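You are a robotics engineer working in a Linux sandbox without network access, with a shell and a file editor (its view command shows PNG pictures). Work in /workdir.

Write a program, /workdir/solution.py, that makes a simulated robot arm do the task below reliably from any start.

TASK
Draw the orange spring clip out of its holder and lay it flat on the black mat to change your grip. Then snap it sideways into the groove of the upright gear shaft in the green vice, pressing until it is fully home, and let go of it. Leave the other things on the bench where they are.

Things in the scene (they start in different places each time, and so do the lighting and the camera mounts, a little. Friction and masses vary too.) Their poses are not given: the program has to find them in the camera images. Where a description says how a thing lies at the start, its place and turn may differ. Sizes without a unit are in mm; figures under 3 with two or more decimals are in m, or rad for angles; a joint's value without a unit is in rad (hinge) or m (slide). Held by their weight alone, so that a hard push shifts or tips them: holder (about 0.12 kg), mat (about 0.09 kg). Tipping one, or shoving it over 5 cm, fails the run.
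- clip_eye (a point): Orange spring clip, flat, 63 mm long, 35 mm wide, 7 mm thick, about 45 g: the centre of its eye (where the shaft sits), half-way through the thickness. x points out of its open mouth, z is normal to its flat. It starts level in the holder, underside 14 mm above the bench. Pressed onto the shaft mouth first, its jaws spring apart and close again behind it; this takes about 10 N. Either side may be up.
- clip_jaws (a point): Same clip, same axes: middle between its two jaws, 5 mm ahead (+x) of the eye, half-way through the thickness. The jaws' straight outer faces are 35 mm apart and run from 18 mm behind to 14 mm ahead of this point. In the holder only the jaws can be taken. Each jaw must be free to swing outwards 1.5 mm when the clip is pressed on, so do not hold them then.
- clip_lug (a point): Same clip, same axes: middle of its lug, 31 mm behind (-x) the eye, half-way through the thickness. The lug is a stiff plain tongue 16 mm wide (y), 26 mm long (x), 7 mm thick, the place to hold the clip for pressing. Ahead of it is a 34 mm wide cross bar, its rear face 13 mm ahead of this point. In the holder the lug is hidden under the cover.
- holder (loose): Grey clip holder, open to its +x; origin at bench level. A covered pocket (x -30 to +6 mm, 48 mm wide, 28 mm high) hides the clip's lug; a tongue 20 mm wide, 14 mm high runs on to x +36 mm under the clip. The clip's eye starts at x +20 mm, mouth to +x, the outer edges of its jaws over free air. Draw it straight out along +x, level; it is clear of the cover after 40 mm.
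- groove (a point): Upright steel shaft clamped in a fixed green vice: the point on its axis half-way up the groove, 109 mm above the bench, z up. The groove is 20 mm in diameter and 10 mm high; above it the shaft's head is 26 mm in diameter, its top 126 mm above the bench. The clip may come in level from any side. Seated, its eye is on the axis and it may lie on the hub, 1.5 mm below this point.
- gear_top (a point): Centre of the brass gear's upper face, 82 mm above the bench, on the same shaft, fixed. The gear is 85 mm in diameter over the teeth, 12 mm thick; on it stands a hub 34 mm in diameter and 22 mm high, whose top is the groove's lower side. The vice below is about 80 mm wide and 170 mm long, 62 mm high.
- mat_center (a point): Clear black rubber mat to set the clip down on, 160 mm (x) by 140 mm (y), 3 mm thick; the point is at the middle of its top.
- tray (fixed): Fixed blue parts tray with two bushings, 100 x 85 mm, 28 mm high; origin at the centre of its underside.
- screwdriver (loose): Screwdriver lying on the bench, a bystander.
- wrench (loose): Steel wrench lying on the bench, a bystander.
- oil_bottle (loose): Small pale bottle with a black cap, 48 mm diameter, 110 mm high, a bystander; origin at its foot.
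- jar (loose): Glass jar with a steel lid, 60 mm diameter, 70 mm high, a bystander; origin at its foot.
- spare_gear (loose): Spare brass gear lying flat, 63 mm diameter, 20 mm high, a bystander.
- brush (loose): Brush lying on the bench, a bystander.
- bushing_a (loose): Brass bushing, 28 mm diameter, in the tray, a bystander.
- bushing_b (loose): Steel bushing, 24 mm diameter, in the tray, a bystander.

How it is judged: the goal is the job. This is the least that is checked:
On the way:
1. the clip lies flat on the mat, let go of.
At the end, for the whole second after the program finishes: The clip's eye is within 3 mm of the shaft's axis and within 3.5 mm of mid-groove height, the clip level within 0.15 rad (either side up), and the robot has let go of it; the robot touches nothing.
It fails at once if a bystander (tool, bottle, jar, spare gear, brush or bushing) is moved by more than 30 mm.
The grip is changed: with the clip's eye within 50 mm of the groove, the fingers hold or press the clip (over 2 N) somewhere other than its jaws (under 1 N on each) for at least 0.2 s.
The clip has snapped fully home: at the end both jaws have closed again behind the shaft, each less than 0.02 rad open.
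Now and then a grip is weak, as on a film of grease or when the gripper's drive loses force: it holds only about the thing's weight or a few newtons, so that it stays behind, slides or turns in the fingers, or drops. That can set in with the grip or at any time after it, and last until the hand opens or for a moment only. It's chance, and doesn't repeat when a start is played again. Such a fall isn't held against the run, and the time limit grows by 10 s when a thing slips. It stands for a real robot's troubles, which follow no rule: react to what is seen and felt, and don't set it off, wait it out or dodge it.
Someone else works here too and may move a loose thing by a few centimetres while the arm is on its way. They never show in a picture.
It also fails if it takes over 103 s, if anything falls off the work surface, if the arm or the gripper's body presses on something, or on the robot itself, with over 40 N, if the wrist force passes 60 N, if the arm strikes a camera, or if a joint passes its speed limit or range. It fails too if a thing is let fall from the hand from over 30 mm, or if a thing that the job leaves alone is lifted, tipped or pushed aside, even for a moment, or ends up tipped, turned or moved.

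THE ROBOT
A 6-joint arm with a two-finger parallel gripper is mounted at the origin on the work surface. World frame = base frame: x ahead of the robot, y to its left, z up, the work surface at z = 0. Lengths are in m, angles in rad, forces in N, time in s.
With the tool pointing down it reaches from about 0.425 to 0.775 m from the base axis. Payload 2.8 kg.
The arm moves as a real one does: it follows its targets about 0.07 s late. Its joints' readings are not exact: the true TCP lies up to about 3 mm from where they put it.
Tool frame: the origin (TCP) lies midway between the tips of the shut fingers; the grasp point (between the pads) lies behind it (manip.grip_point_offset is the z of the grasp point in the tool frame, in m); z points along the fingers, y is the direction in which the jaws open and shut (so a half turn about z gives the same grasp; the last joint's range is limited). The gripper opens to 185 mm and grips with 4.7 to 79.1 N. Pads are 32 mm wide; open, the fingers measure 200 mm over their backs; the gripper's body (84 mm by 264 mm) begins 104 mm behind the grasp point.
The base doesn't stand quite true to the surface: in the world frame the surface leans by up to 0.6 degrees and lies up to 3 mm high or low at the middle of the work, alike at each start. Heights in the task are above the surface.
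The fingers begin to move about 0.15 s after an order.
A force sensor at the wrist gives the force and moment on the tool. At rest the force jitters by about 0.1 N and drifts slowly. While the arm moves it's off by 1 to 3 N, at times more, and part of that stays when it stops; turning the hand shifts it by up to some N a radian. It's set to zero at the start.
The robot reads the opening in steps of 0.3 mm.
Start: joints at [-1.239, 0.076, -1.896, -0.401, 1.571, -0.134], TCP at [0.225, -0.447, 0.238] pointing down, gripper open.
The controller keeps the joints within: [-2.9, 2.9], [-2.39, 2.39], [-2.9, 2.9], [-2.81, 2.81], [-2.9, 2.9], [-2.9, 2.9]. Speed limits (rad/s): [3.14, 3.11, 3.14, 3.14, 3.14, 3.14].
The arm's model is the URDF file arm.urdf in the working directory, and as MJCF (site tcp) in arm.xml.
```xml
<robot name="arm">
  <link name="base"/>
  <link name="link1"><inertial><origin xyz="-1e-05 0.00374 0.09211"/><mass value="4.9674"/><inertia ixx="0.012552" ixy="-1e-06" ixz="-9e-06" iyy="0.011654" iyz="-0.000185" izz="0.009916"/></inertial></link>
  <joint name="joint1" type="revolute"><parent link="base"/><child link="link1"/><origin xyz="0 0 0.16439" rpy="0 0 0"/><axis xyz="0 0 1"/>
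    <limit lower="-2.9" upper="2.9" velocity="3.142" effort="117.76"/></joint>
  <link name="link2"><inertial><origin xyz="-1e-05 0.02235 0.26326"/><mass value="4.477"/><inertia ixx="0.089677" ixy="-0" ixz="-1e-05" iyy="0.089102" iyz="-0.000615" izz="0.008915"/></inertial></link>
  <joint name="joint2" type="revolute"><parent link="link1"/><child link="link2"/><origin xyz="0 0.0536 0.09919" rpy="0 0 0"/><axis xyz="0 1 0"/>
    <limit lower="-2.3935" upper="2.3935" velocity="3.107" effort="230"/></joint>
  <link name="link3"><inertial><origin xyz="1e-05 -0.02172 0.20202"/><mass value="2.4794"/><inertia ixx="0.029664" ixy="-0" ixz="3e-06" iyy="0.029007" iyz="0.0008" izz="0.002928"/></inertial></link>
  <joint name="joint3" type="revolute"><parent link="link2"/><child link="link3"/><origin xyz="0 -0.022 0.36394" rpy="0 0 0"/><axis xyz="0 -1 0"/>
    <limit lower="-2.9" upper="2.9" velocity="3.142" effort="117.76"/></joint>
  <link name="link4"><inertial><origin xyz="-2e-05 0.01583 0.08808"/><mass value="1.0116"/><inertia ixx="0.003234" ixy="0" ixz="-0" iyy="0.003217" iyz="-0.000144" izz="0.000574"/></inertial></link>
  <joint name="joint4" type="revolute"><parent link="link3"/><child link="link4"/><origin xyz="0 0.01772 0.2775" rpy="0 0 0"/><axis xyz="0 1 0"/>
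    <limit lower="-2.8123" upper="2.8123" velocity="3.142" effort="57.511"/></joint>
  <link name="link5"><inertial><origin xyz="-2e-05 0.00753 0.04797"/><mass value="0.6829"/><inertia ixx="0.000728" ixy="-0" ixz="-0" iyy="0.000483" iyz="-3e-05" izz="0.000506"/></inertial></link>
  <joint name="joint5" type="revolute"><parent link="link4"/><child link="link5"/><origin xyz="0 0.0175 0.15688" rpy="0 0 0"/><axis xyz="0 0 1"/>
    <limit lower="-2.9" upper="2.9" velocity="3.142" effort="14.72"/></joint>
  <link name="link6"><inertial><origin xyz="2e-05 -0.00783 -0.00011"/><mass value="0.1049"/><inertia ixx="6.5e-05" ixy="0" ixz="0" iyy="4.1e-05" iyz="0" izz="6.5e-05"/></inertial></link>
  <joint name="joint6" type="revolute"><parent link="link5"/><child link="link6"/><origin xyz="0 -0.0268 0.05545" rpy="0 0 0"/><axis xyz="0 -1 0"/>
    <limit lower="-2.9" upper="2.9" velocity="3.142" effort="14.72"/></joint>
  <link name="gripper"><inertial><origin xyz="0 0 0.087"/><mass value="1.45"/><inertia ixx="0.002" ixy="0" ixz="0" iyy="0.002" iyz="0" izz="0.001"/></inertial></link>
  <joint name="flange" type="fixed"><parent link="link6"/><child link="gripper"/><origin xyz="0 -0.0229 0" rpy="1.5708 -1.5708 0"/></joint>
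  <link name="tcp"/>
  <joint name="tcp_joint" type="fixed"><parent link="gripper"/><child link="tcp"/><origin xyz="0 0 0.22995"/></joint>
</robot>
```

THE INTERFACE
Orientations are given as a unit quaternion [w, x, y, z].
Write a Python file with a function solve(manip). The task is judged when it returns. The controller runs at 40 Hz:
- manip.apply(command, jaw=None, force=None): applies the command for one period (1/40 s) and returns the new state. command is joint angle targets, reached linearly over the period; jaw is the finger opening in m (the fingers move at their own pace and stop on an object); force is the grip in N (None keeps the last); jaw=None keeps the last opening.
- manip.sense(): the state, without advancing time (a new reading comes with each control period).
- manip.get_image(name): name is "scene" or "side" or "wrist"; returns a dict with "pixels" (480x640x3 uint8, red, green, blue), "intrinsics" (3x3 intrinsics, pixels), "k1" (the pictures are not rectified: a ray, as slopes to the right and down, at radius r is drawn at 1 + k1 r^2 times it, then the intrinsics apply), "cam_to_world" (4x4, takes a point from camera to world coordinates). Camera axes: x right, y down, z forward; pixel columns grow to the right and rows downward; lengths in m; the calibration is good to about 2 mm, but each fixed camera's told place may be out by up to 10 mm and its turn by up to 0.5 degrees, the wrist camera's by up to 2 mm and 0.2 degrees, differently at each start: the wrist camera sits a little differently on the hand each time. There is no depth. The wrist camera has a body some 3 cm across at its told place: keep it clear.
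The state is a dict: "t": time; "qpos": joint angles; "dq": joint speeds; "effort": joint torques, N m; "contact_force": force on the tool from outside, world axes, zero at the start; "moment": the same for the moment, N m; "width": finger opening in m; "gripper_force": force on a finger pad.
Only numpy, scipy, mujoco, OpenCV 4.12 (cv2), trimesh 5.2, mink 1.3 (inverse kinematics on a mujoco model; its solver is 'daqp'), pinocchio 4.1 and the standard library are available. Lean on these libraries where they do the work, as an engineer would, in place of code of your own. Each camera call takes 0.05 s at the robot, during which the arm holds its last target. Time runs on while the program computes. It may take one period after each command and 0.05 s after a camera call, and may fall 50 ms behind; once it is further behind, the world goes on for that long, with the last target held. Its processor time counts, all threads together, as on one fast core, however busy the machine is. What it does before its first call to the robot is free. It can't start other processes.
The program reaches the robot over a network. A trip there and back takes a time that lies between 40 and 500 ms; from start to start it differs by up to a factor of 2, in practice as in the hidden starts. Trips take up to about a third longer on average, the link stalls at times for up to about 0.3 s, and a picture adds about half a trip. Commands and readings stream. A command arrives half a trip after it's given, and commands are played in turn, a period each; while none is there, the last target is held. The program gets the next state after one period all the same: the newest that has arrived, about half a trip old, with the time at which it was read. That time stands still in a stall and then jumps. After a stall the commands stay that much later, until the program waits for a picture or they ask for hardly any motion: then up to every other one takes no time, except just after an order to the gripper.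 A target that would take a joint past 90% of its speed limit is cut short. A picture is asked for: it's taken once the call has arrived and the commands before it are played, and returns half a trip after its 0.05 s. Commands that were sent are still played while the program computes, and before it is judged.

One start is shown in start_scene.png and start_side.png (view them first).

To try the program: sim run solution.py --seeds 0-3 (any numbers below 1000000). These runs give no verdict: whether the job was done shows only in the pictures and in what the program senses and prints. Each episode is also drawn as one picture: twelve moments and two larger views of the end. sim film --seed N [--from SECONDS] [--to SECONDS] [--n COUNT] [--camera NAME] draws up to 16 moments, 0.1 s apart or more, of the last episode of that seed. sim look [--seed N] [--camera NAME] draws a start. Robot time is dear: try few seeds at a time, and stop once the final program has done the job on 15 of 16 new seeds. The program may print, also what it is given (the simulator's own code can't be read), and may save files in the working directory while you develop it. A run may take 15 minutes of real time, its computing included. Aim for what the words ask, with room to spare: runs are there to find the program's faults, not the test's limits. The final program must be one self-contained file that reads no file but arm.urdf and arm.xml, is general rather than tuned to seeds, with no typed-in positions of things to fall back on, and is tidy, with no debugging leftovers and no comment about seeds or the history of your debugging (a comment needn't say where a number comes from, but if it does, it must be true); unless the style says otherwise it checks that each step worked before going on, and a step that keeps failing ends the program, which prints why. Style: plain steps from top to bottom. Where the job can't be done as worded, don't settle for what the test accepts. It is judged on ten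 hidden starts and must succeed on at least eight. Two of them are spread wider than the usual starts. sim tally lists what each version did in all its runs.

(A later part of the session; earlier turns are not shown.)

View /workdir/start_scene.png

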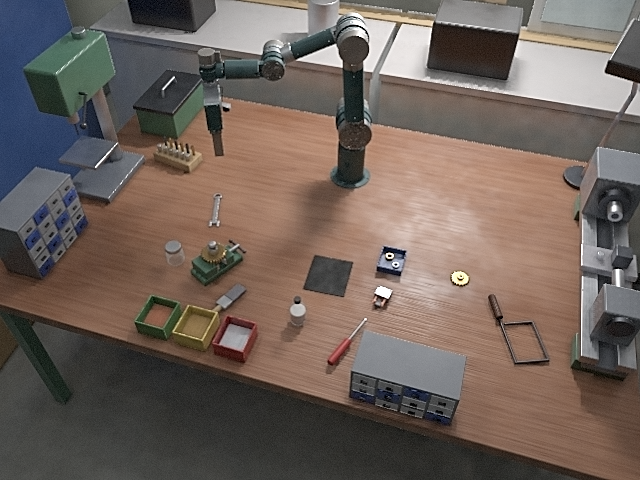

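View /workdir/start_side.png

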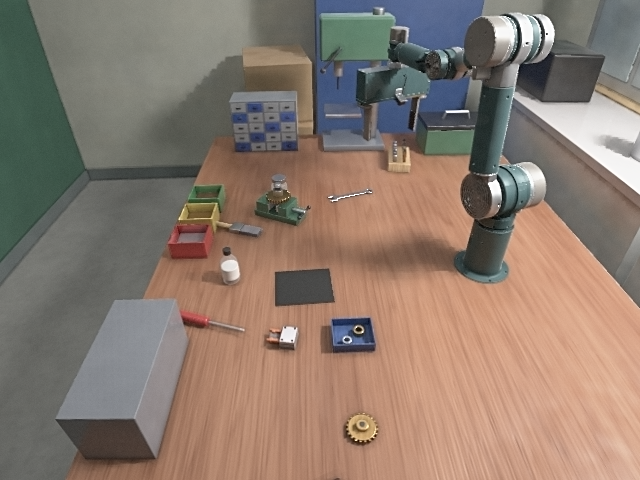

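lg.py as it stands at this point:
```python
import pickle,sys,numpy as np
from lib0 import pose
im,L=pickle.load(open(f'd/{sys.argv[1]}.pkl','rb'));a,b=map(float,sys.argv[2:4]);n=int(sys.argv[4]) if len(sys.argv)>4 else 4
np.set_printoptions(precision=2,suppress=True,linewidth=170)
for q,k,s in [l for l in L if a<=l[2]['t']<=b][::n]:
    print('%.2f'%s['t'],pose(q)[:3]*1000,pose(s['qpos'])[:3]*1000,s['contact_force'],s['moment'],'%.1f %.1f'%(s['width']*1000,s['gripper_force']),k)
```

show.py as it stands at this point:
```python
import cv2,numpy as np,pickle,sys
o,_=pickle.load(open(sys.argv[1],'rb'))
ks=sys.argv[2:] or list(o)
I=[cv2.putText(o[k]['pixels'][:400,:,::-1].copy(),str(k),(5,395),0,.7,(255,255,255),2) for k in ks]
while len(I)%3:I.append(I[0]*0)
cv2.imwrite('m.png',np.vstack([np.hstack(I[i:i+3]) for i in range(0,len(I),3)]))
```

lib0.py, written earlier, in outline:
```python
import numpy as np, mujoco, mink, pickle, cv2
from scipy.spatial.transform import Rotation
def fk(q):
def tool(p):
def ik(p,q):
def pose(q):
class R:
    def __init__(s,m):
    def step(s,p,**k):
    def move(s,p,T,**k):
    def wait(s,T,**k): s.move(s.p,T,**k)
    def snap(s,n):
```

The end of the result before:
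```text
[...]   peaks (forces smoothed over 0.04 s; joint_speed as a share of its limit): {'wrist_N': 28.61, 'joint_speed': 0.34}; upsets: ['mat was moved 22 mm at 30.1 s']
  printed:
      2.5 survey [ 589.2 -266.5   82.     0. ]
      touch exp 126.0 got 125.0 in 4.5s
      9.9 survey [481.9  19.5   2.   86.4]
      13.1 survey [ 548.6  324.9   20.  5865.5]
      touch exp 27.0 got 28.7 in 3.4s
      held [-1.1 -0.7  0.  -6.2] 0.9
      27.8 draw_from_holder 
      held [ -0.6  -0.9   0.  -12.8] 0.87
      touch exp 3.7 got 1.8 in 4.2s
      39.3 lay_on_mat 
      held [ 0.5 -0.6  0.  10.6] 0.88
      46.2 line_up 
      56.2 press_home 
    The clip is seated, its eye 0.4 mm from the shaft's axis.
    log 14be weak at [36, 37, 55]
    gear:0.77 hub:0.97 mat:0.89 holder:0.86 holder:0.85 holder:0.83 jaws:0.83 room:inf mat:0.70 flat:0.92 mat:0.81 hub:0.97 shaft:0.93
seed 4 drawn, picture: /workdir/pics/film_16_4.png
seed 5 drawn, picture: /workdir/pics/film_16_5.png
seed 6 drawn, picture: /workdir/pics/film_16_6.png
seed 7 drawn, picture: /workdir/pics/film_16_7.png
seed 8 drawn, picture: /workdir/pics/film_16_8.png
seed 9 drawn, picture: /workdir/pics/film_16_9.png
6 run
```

```bash
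cd /workdir; sim tally | tail -2; python lg.py f493 43.6 46.5 4; python lg.py df1b 36.4 39 4; python show.py d/f493.pkl
```

View /workdir/m.png

```text
version 6, dev.py: 6 runs, on seeds 4-9; peak wrist force 32 N, highest fall 0 mm, largest shift of a thing to be left alone 1 mm
The program as it stands hasn't run.
43.62 [ 439.88 -120.3     2.59] [ 439.87 -120.31    2.61] [-1.14 -1.46  0.43] [-0.17  0.13  0.04] 25.9 0.3 {}
43.72 [ 439.88 -120.3     2.59] [ 439.88 -120.31    2.61] [-1.17 -1.47  0.48] [-0.16  0.14  0.05] 25.9 0.3 {}
43.83 [ 439.88 -120.3     2.59] [ 439.87 -120.31    2.6 ] [-1.13 -1.45  0.47] [-0.16  0.14  0.04] 25.9 0.3 {}
43.90 [ 439.88 -120.3     2.59] [ 439.88 -120.31    2.6 ] [-0.95 -1.41  0.01] [-0.14  0.09  0.05] 25.6 0.2 {}
43.99 [ 439.88 -120.3     2.59] [ 439.84 -120.28    2.55] [-0.41 -1.54 -0.43] [-0.11  0.01  0.05] 15.3 55.2 {}
44.12 [ 439.88 -120.3     2.59] [ 439.85 -120.28    2.56] [-0.76 -1.2   0.06] [-0.09  0.02  0.04] 15.3 55.0 {}
44.23 [ 439.88 -120.3     2.59] [ 439.84 -120.27    2.54] [-0.6  -0.9  -0.14] [-0.    0.03  0.06] 15.8 5.9 {}
44.33 [ 439.88 -120.3     2.95] [ 439.84 -120.26    2.54] [-0.76 -0.88 -0.03] [0.01 0.04 0.05] 16.1 3.7 {}
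44.42 [ 439.88 -120.3     4.68] [ 439.84 -120.26    2.54] [-0.73 -0.95 -0.09] [0.01 0.04 0.06] 16.1 3.6 {}
44.52 [ 439.88 -120.3     7.46] [ 439.84 -120.25    2.54] [-0.7  -0.86 -0.12] [0.02 0.04 0.06] 16.1 3.6 {}
44.62 [ 439.88 -120.3    10.07] [ 439.84 -120.25    2.54] [-0.67 -0.79 -0.02] [0.01 0.04 0.06] 16.1 3.6 {}
44.72 [ 439.88 -120.3    11.43] [ 439.84 -120.27    2.55] [-0.58 -0.84 -0.05] [0.01 0.04 0.06] 16.1 3.6 {}
44.79 [ 439.88 -120.3    11.61] [ 439.83 -120.25    2.53] [-0.77 -0.76 -0.09] [0.01 0.05 0.06] 16.1 3.6 {}
44.93 [ 439.88 -120.3    13.81] [ 439.07 -119.94    1.91] [-0.59 -0.98  0.1 ] [-0.14 -0.03  0.04] 16.1 3.6 {}
45.02 [ 439.88 -120.3    22.2 ] [ 438.36 -119.62    1.99] [-0.83 -1.11 -1.12] [-0.07  0.05  0.05] 16.1 3.6 {}
45.12 [ 439.88 -120.3    37.29] [ 438.73 -119.77    4.79] [-0.77 -0.88 -0.51] [0.   0.05 0.05] 15.8 3.6 {}
45.23 [ 439.88 -120.3    56.74] [ 439.96 -120.23    9.62] [-0.4  -0.35  0.56] [ 0.03 -0.03  0.04] 3.9 0.0 {}
45.32 [ 439.88 -120.3    76.71] [ 440.16 -120.32   11.49] [-0.24 -0.95  0.19] [-0.05  0.02  0.05] 0.8 0.0 {}
45.42 [ 439.88 -120.3    93.18] [ 439.94 -120.22   11.82] [-0.18 -1.01 -0.31] [-0.05  0.02  0.04] 0.5 0.0 {}
45.52 [ 439.88 -120.3   103.33] [ 438.87 -119.76   12.48] [-0.73 -0.87 -0.9 ] [-0.05  0.03  0.04] 0.5 0.0 {}
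45.63 [ 439.88 -120.3   106.83] [ 438.06 -119.4    20.15] [-0.42 -1.4  -1.53] [-0.05  0.03  0.04] 0.5 0.0 {}
45.73 [ 440.01 -120.28  106.99] [ 438.06 -119.39   33.71] [-0.14 -2.4   0.46] [-0.06  0.01  0.05] 0.5 0.0 {}
45.82 [ 442.81 -119.89  106.99] [ 438.55 -119.61   51.91] [-0.76 -1.57 -0.87] [-0.04  0.03  0.04] 0.5 0.0 {}
45.92 [ 451.6  -118.67  106.99] [ 439.56 -120.06   75.13] [-0.86 -0.7   0.76] [-0.05  0.04  0.05] 0.5 0.0 {}
46.02 [ 467.43 -116.47  106.99] [ 440.53 -120.48   93.42] [ 0.35 -0.31  0.89] [-0.05  0.03  0.05] 0.5 0.0 {}
46.12 [ 489.46 -113.41  106.99] [ 441.16 -120.76  105.05] [-0.33 -0.39  1.53] [-0.05  0.04  0.05] 0.5 0.0 {}
46.23 [ 515.56 -109.78  106.99] [ 440.98 -120.68  108.74] [-0.13 -0.87  1.12] [-0.04  0.02  0.04] 0.5 0.0 {}
46.31 [ 542.83 -105.99  106.99] [ 440.34 -120.4   108.19] [-0.57 -1.05 -0.02] [-0.03  0.04  0.04] 0.5 0.0 {}
46.42 [ 568.17 -102.47  106.99] [ 441.48 -120.    107.91] [-1.17 -1.04  0.31] [-0.06  0.11  0.04] 0.5 0.0 {}
36.41 [422.76  20.59   2.63] [422.37  20.69   2.31] [-0.29  0.13  0.01] [ 0.04  0.07 -0.01] 25.9 0.1 {}
36.51 [422.76  20.59   2.63] [422.42  20.67   2.3 ] [-0.34  0.05  0.17] [ 0.03  0.05 -0.  ] 25.9 0.1 {}
36.61 [422.76  20.59   2.63] [422.5   20.64   2.33] [-0.28 -0.08 -0.06] [ 0.03  0.04 -0.01] 25.9 0.1 {}
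36.69 [422.76  20.59   2.63] [422.52  20.63   2.32] [-0.22 -0.06 -0.07] [ 0.02  0.03 -0.01] 25.9 0.1 {}
36.79 [422.76  20.59   2.63] [422.55  20.62   2.33] [-0.25 -0.02  0.01] [ 0.02  0.04 -0.  ] 25.9 0.1 {}
36.91 [422.76  20.59   2.63] [422.57  20.61   2.33] [-0.11 -0.02 -0.06] [ 0.01 -0.    0.  ] 19.7 0.0 {}
37.01 [422.76  20.59   2.63] [422.59  20.6    2.34] [ 0.06 -0.08 -0.07] [ 0.   -0.04 -0.  ] 15.3 55.0 {}
37.08 [422.76  20.59   2.63] [422.59  20.6    2.34] [ 0.1  -0.18 -0.12] [-0.   -0.03  0.  ] 15.3 55.0 {}
37.22 [422.76  20.59   2.79] [422.58  20.6    2.34] [ 0.04 -0.21  0.03] [-0.02 -0.02 -0.01] 16.1 1.4 {}
37.29 [422.76  20.59   4.15] [422.59  20.6    2.34] [ 0.09 -0.27  0.  ] [ 0.   -0.02 -0.01] 16.1 1.0 {}
37.42 [422.76  20.59   6.76] [422.59  20.6    2.35] [ 0.08 -0.25 -0.01] [-0.01 -0.02 -0.  ] 16.1 0.9 {}
37.52 [422.76  20.59   9.54] [422.7   20.58   2.52] [-0.19 -0.09 -0.25] [-0.    0.04  0.  ] 16.1 0.9 {}
37.60 [422.76  20.59  11.27] [422.77  20.58   2.65] [-0.19 -0.22 -0.18] [-0.    0.05 -0.01] 16.1 0.9 {}
37.71 [422.76  20.59  11.63] [422.41  20.62   2.93] [ 0.38 -0.03 -0.51] [ 0.01 -0.06  0.01] 16.1 0.9 {}
37.82 [422.76  20.59  12.79] [422.36  20.62   5.  ] [ 0.07  0.15 -0.29] [-0.01  0.05 -0.  ] 16.1 0.9 {}
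37.92 [422.76  20.59  19.3 ] [422.92  20.57   8.43] [0.37 0.34 2.03] [ 0.07 -0.11  0.  ] 9.3 0.2 {}
37.99 [422.76  20.59  32.55] [423.22  20.53  10.7 ] [-0.24 -0.26  0.33] [-0.01  0.01 -0.  ] 1.8 0.0 {}
38.11 [422.76  20.59  50.83] [423.33  20.52  12.31] [-0.03  0.07  0.3 ] [-0. -0. -0.] 0.5 0.0 {}
38.21 [422.76  20.59  70.62] [422.8   20.58  12.  ] [ 0.13  0.31 -0.14] [-0.   -0.01  0.  ] 0.5 0.0 {}
38.32 [422.76  20.59  87.92] [421.41  20.73  13.71] [ 0.43 -0.1  -0.16] [ 0.   -0.02  0.  ] 0.5 0.0 {}
38.42 [422.76  20.59  99.55] [421.42  20.73  21.41] [ 0.25 -0.15 -0.38] [-0.   -0.05 -0.01] 0.5 0.0 {}
38.51 [422.76  20.59 104.44] [420.41  20.83  32.95] [-0.15  0.33 -2.26] [-0.    0.01 -0.  ] 0.5 0.0 {}
38.62 [422.76  20.58 104.95] [421.19  20.76  54.32] [ 1.22 -0.78 -0.5 ] [ 0.   -0.01 -0.  ] 0.5 0.0 {}
38.72 [423.31  18.93 104.95] [422.48  20.62  75.48] [0.86 0.38 1.17] [-0.01  0.   -0.  ] 0.5 0.0 {}
38.81 [425.54  12.22 104.95] [423.52  20.5   91.81] [ 0.33 -0.78  1.16] [0. 0. 0.] 0.5 0.0 {}
38.92 [429.95  -1.09 104.95] [424.26  20.42 103.79] [0.55 0.39 0.88] [ 0.01 -0.01  0.  ] 0.5 0.0 {}
```

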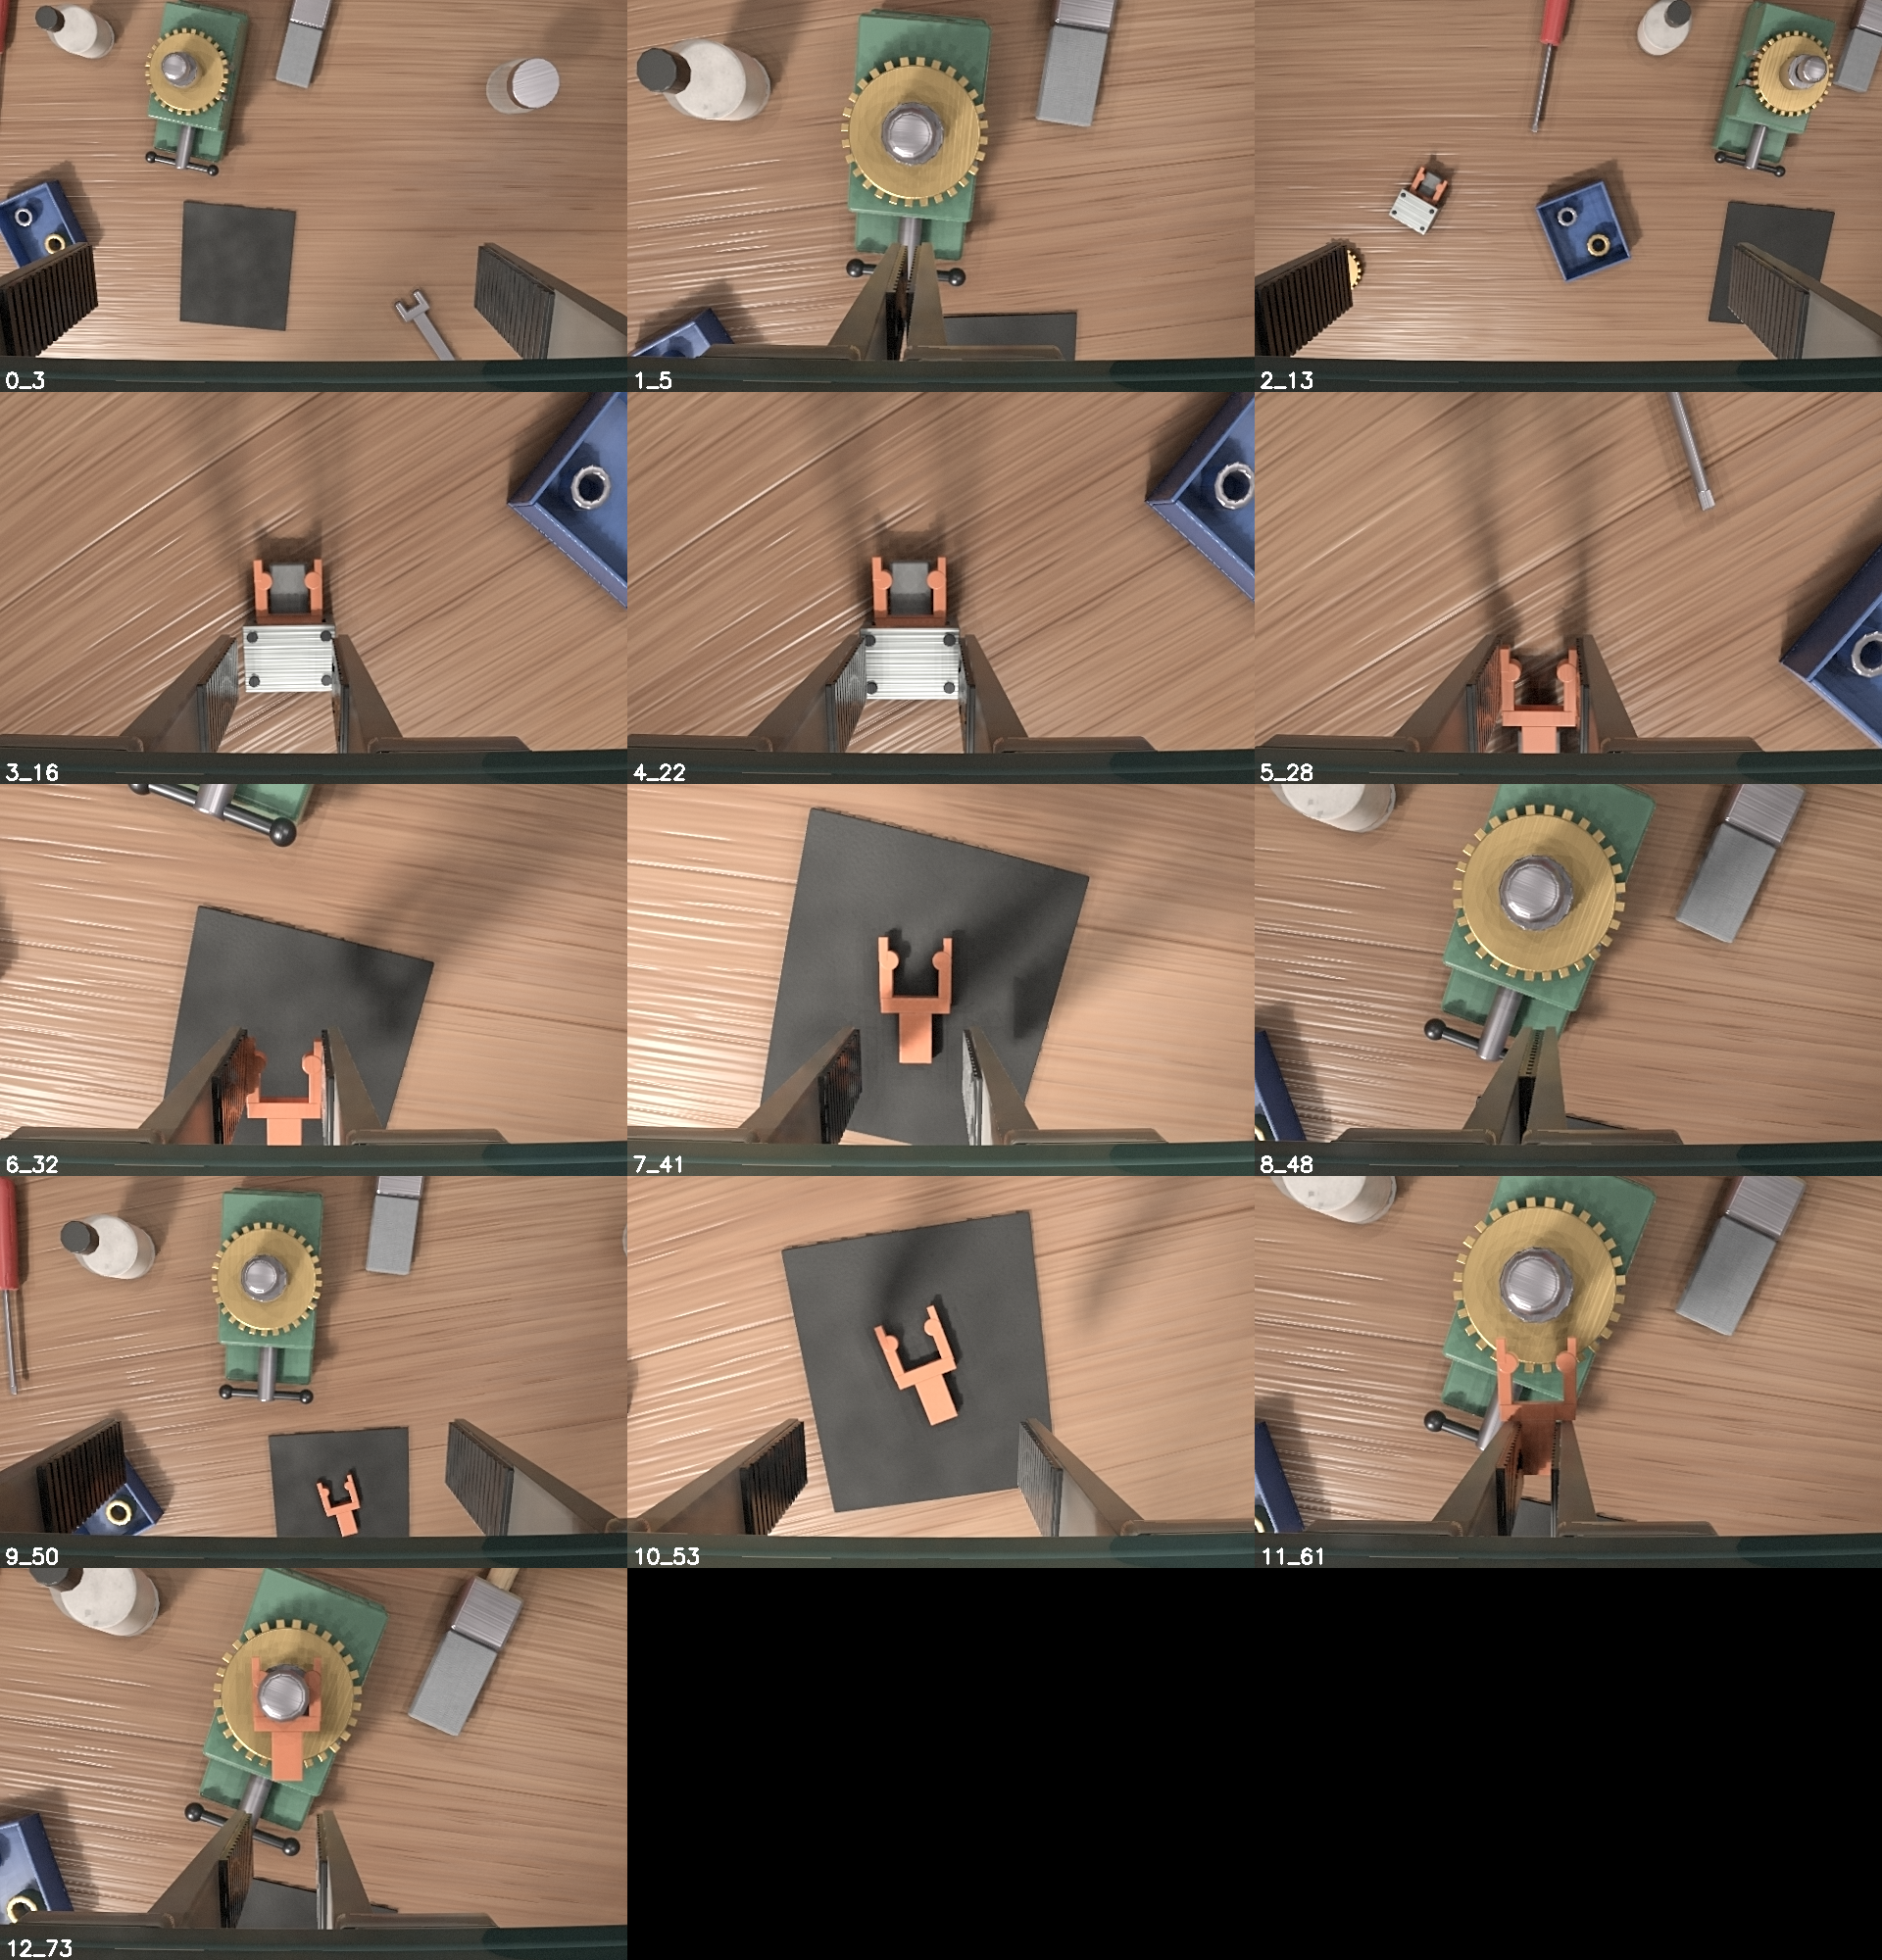

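```bash
cd /workdir; cat > t4.py <<'E'
import pickle,sys,numpy as np
from lib0 import fk
np.set_printoptions(precision=3,suppress=True)
for f in sys.argv[1:]:
    im,L=pickle.load(open(f'd/{f}.pkl','rb'));i=list(im.values())[0]
    col=i['pixels'][:,300:340].astype(float).mean(1);v=300+np.argmax((col[300:,0]-col[300:,1])<3);K=i['intrinsics'];T=np.linalg.inv(fk(i['q']))@i['cam_to_world']
    F=np.array([np.linalg.norm(l[2]['contact_force']) for l in L]);t=np.array([l[2]['t'] for l in L]);pk=[]
    for k in range(len(F)):
        if F[k]>12 and k==max(0,k-60)+F[max(0,k-60):k+60].argmax():pk.append((round(t[k]),round(F[k])))
    print(f,v,round((v-K[1,2])/K[1,1],3),K[0,0].round(),T[:3,3]*1e3,T[:3,2],pk)
E
python t4.py 0978 3ddd 8c85 5a6e 8436 f493 c48b df1b d5ce 14be
```

```text
0978 387 0.316 478.0 [  67.274   13.014 -210.96 ] [-0.205 -0.     0.979] [(9, 25), (31, 20)]
3ddd 385 0.312 478.0 [  67.175   12.966 -211.282] [-0.204  0.     0.979] [(9, 20), (15, 13), (27, 17), (41, 20), (44, 22), (49, 16)]
8c85 386 0.314 478.0 [  67.08    12.917 -211.216] [-0.204  0.     0.979] [(10, 26), (34, 25)]
5a6e 381 0.304 478.0 [  67.194   12.976 -211.242] [-0.204  0.     0.979] [(9, 21), (32, 31)]
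8436 384 0.31 478.0 [  67.085   12.917 -211.393] [-0.204  0.     0.979] [(11, 32), (21, 12), (36, 29)]
f493 371 0.283 478.0 [  67.114   12.943 -211.436] [-0.204  0.     0.979] [(10, 24), (38, 23)]
c48b 384 0.31 478.0 [  67.239   12.98  -210.541] [-0.205 -0.     0.979] [(11, 27), (38, 19)]
df1b 300 0.134 478.0 [  67.181   12.96  -211.233] [-0.204  0.     0.979] [(10, 25), (31, 28)]
d5ce 384 0.31 478.0 [  66.934   12.839 -211.205] [-0.204  0.     0.979] [(10, 29), (20, 12), (34, 31)]
14be 383 0.308 478.0 [  67.137   12.945 -211.394] [-0.204  0.     0.979] [(10, 25), (36, 30)]
```

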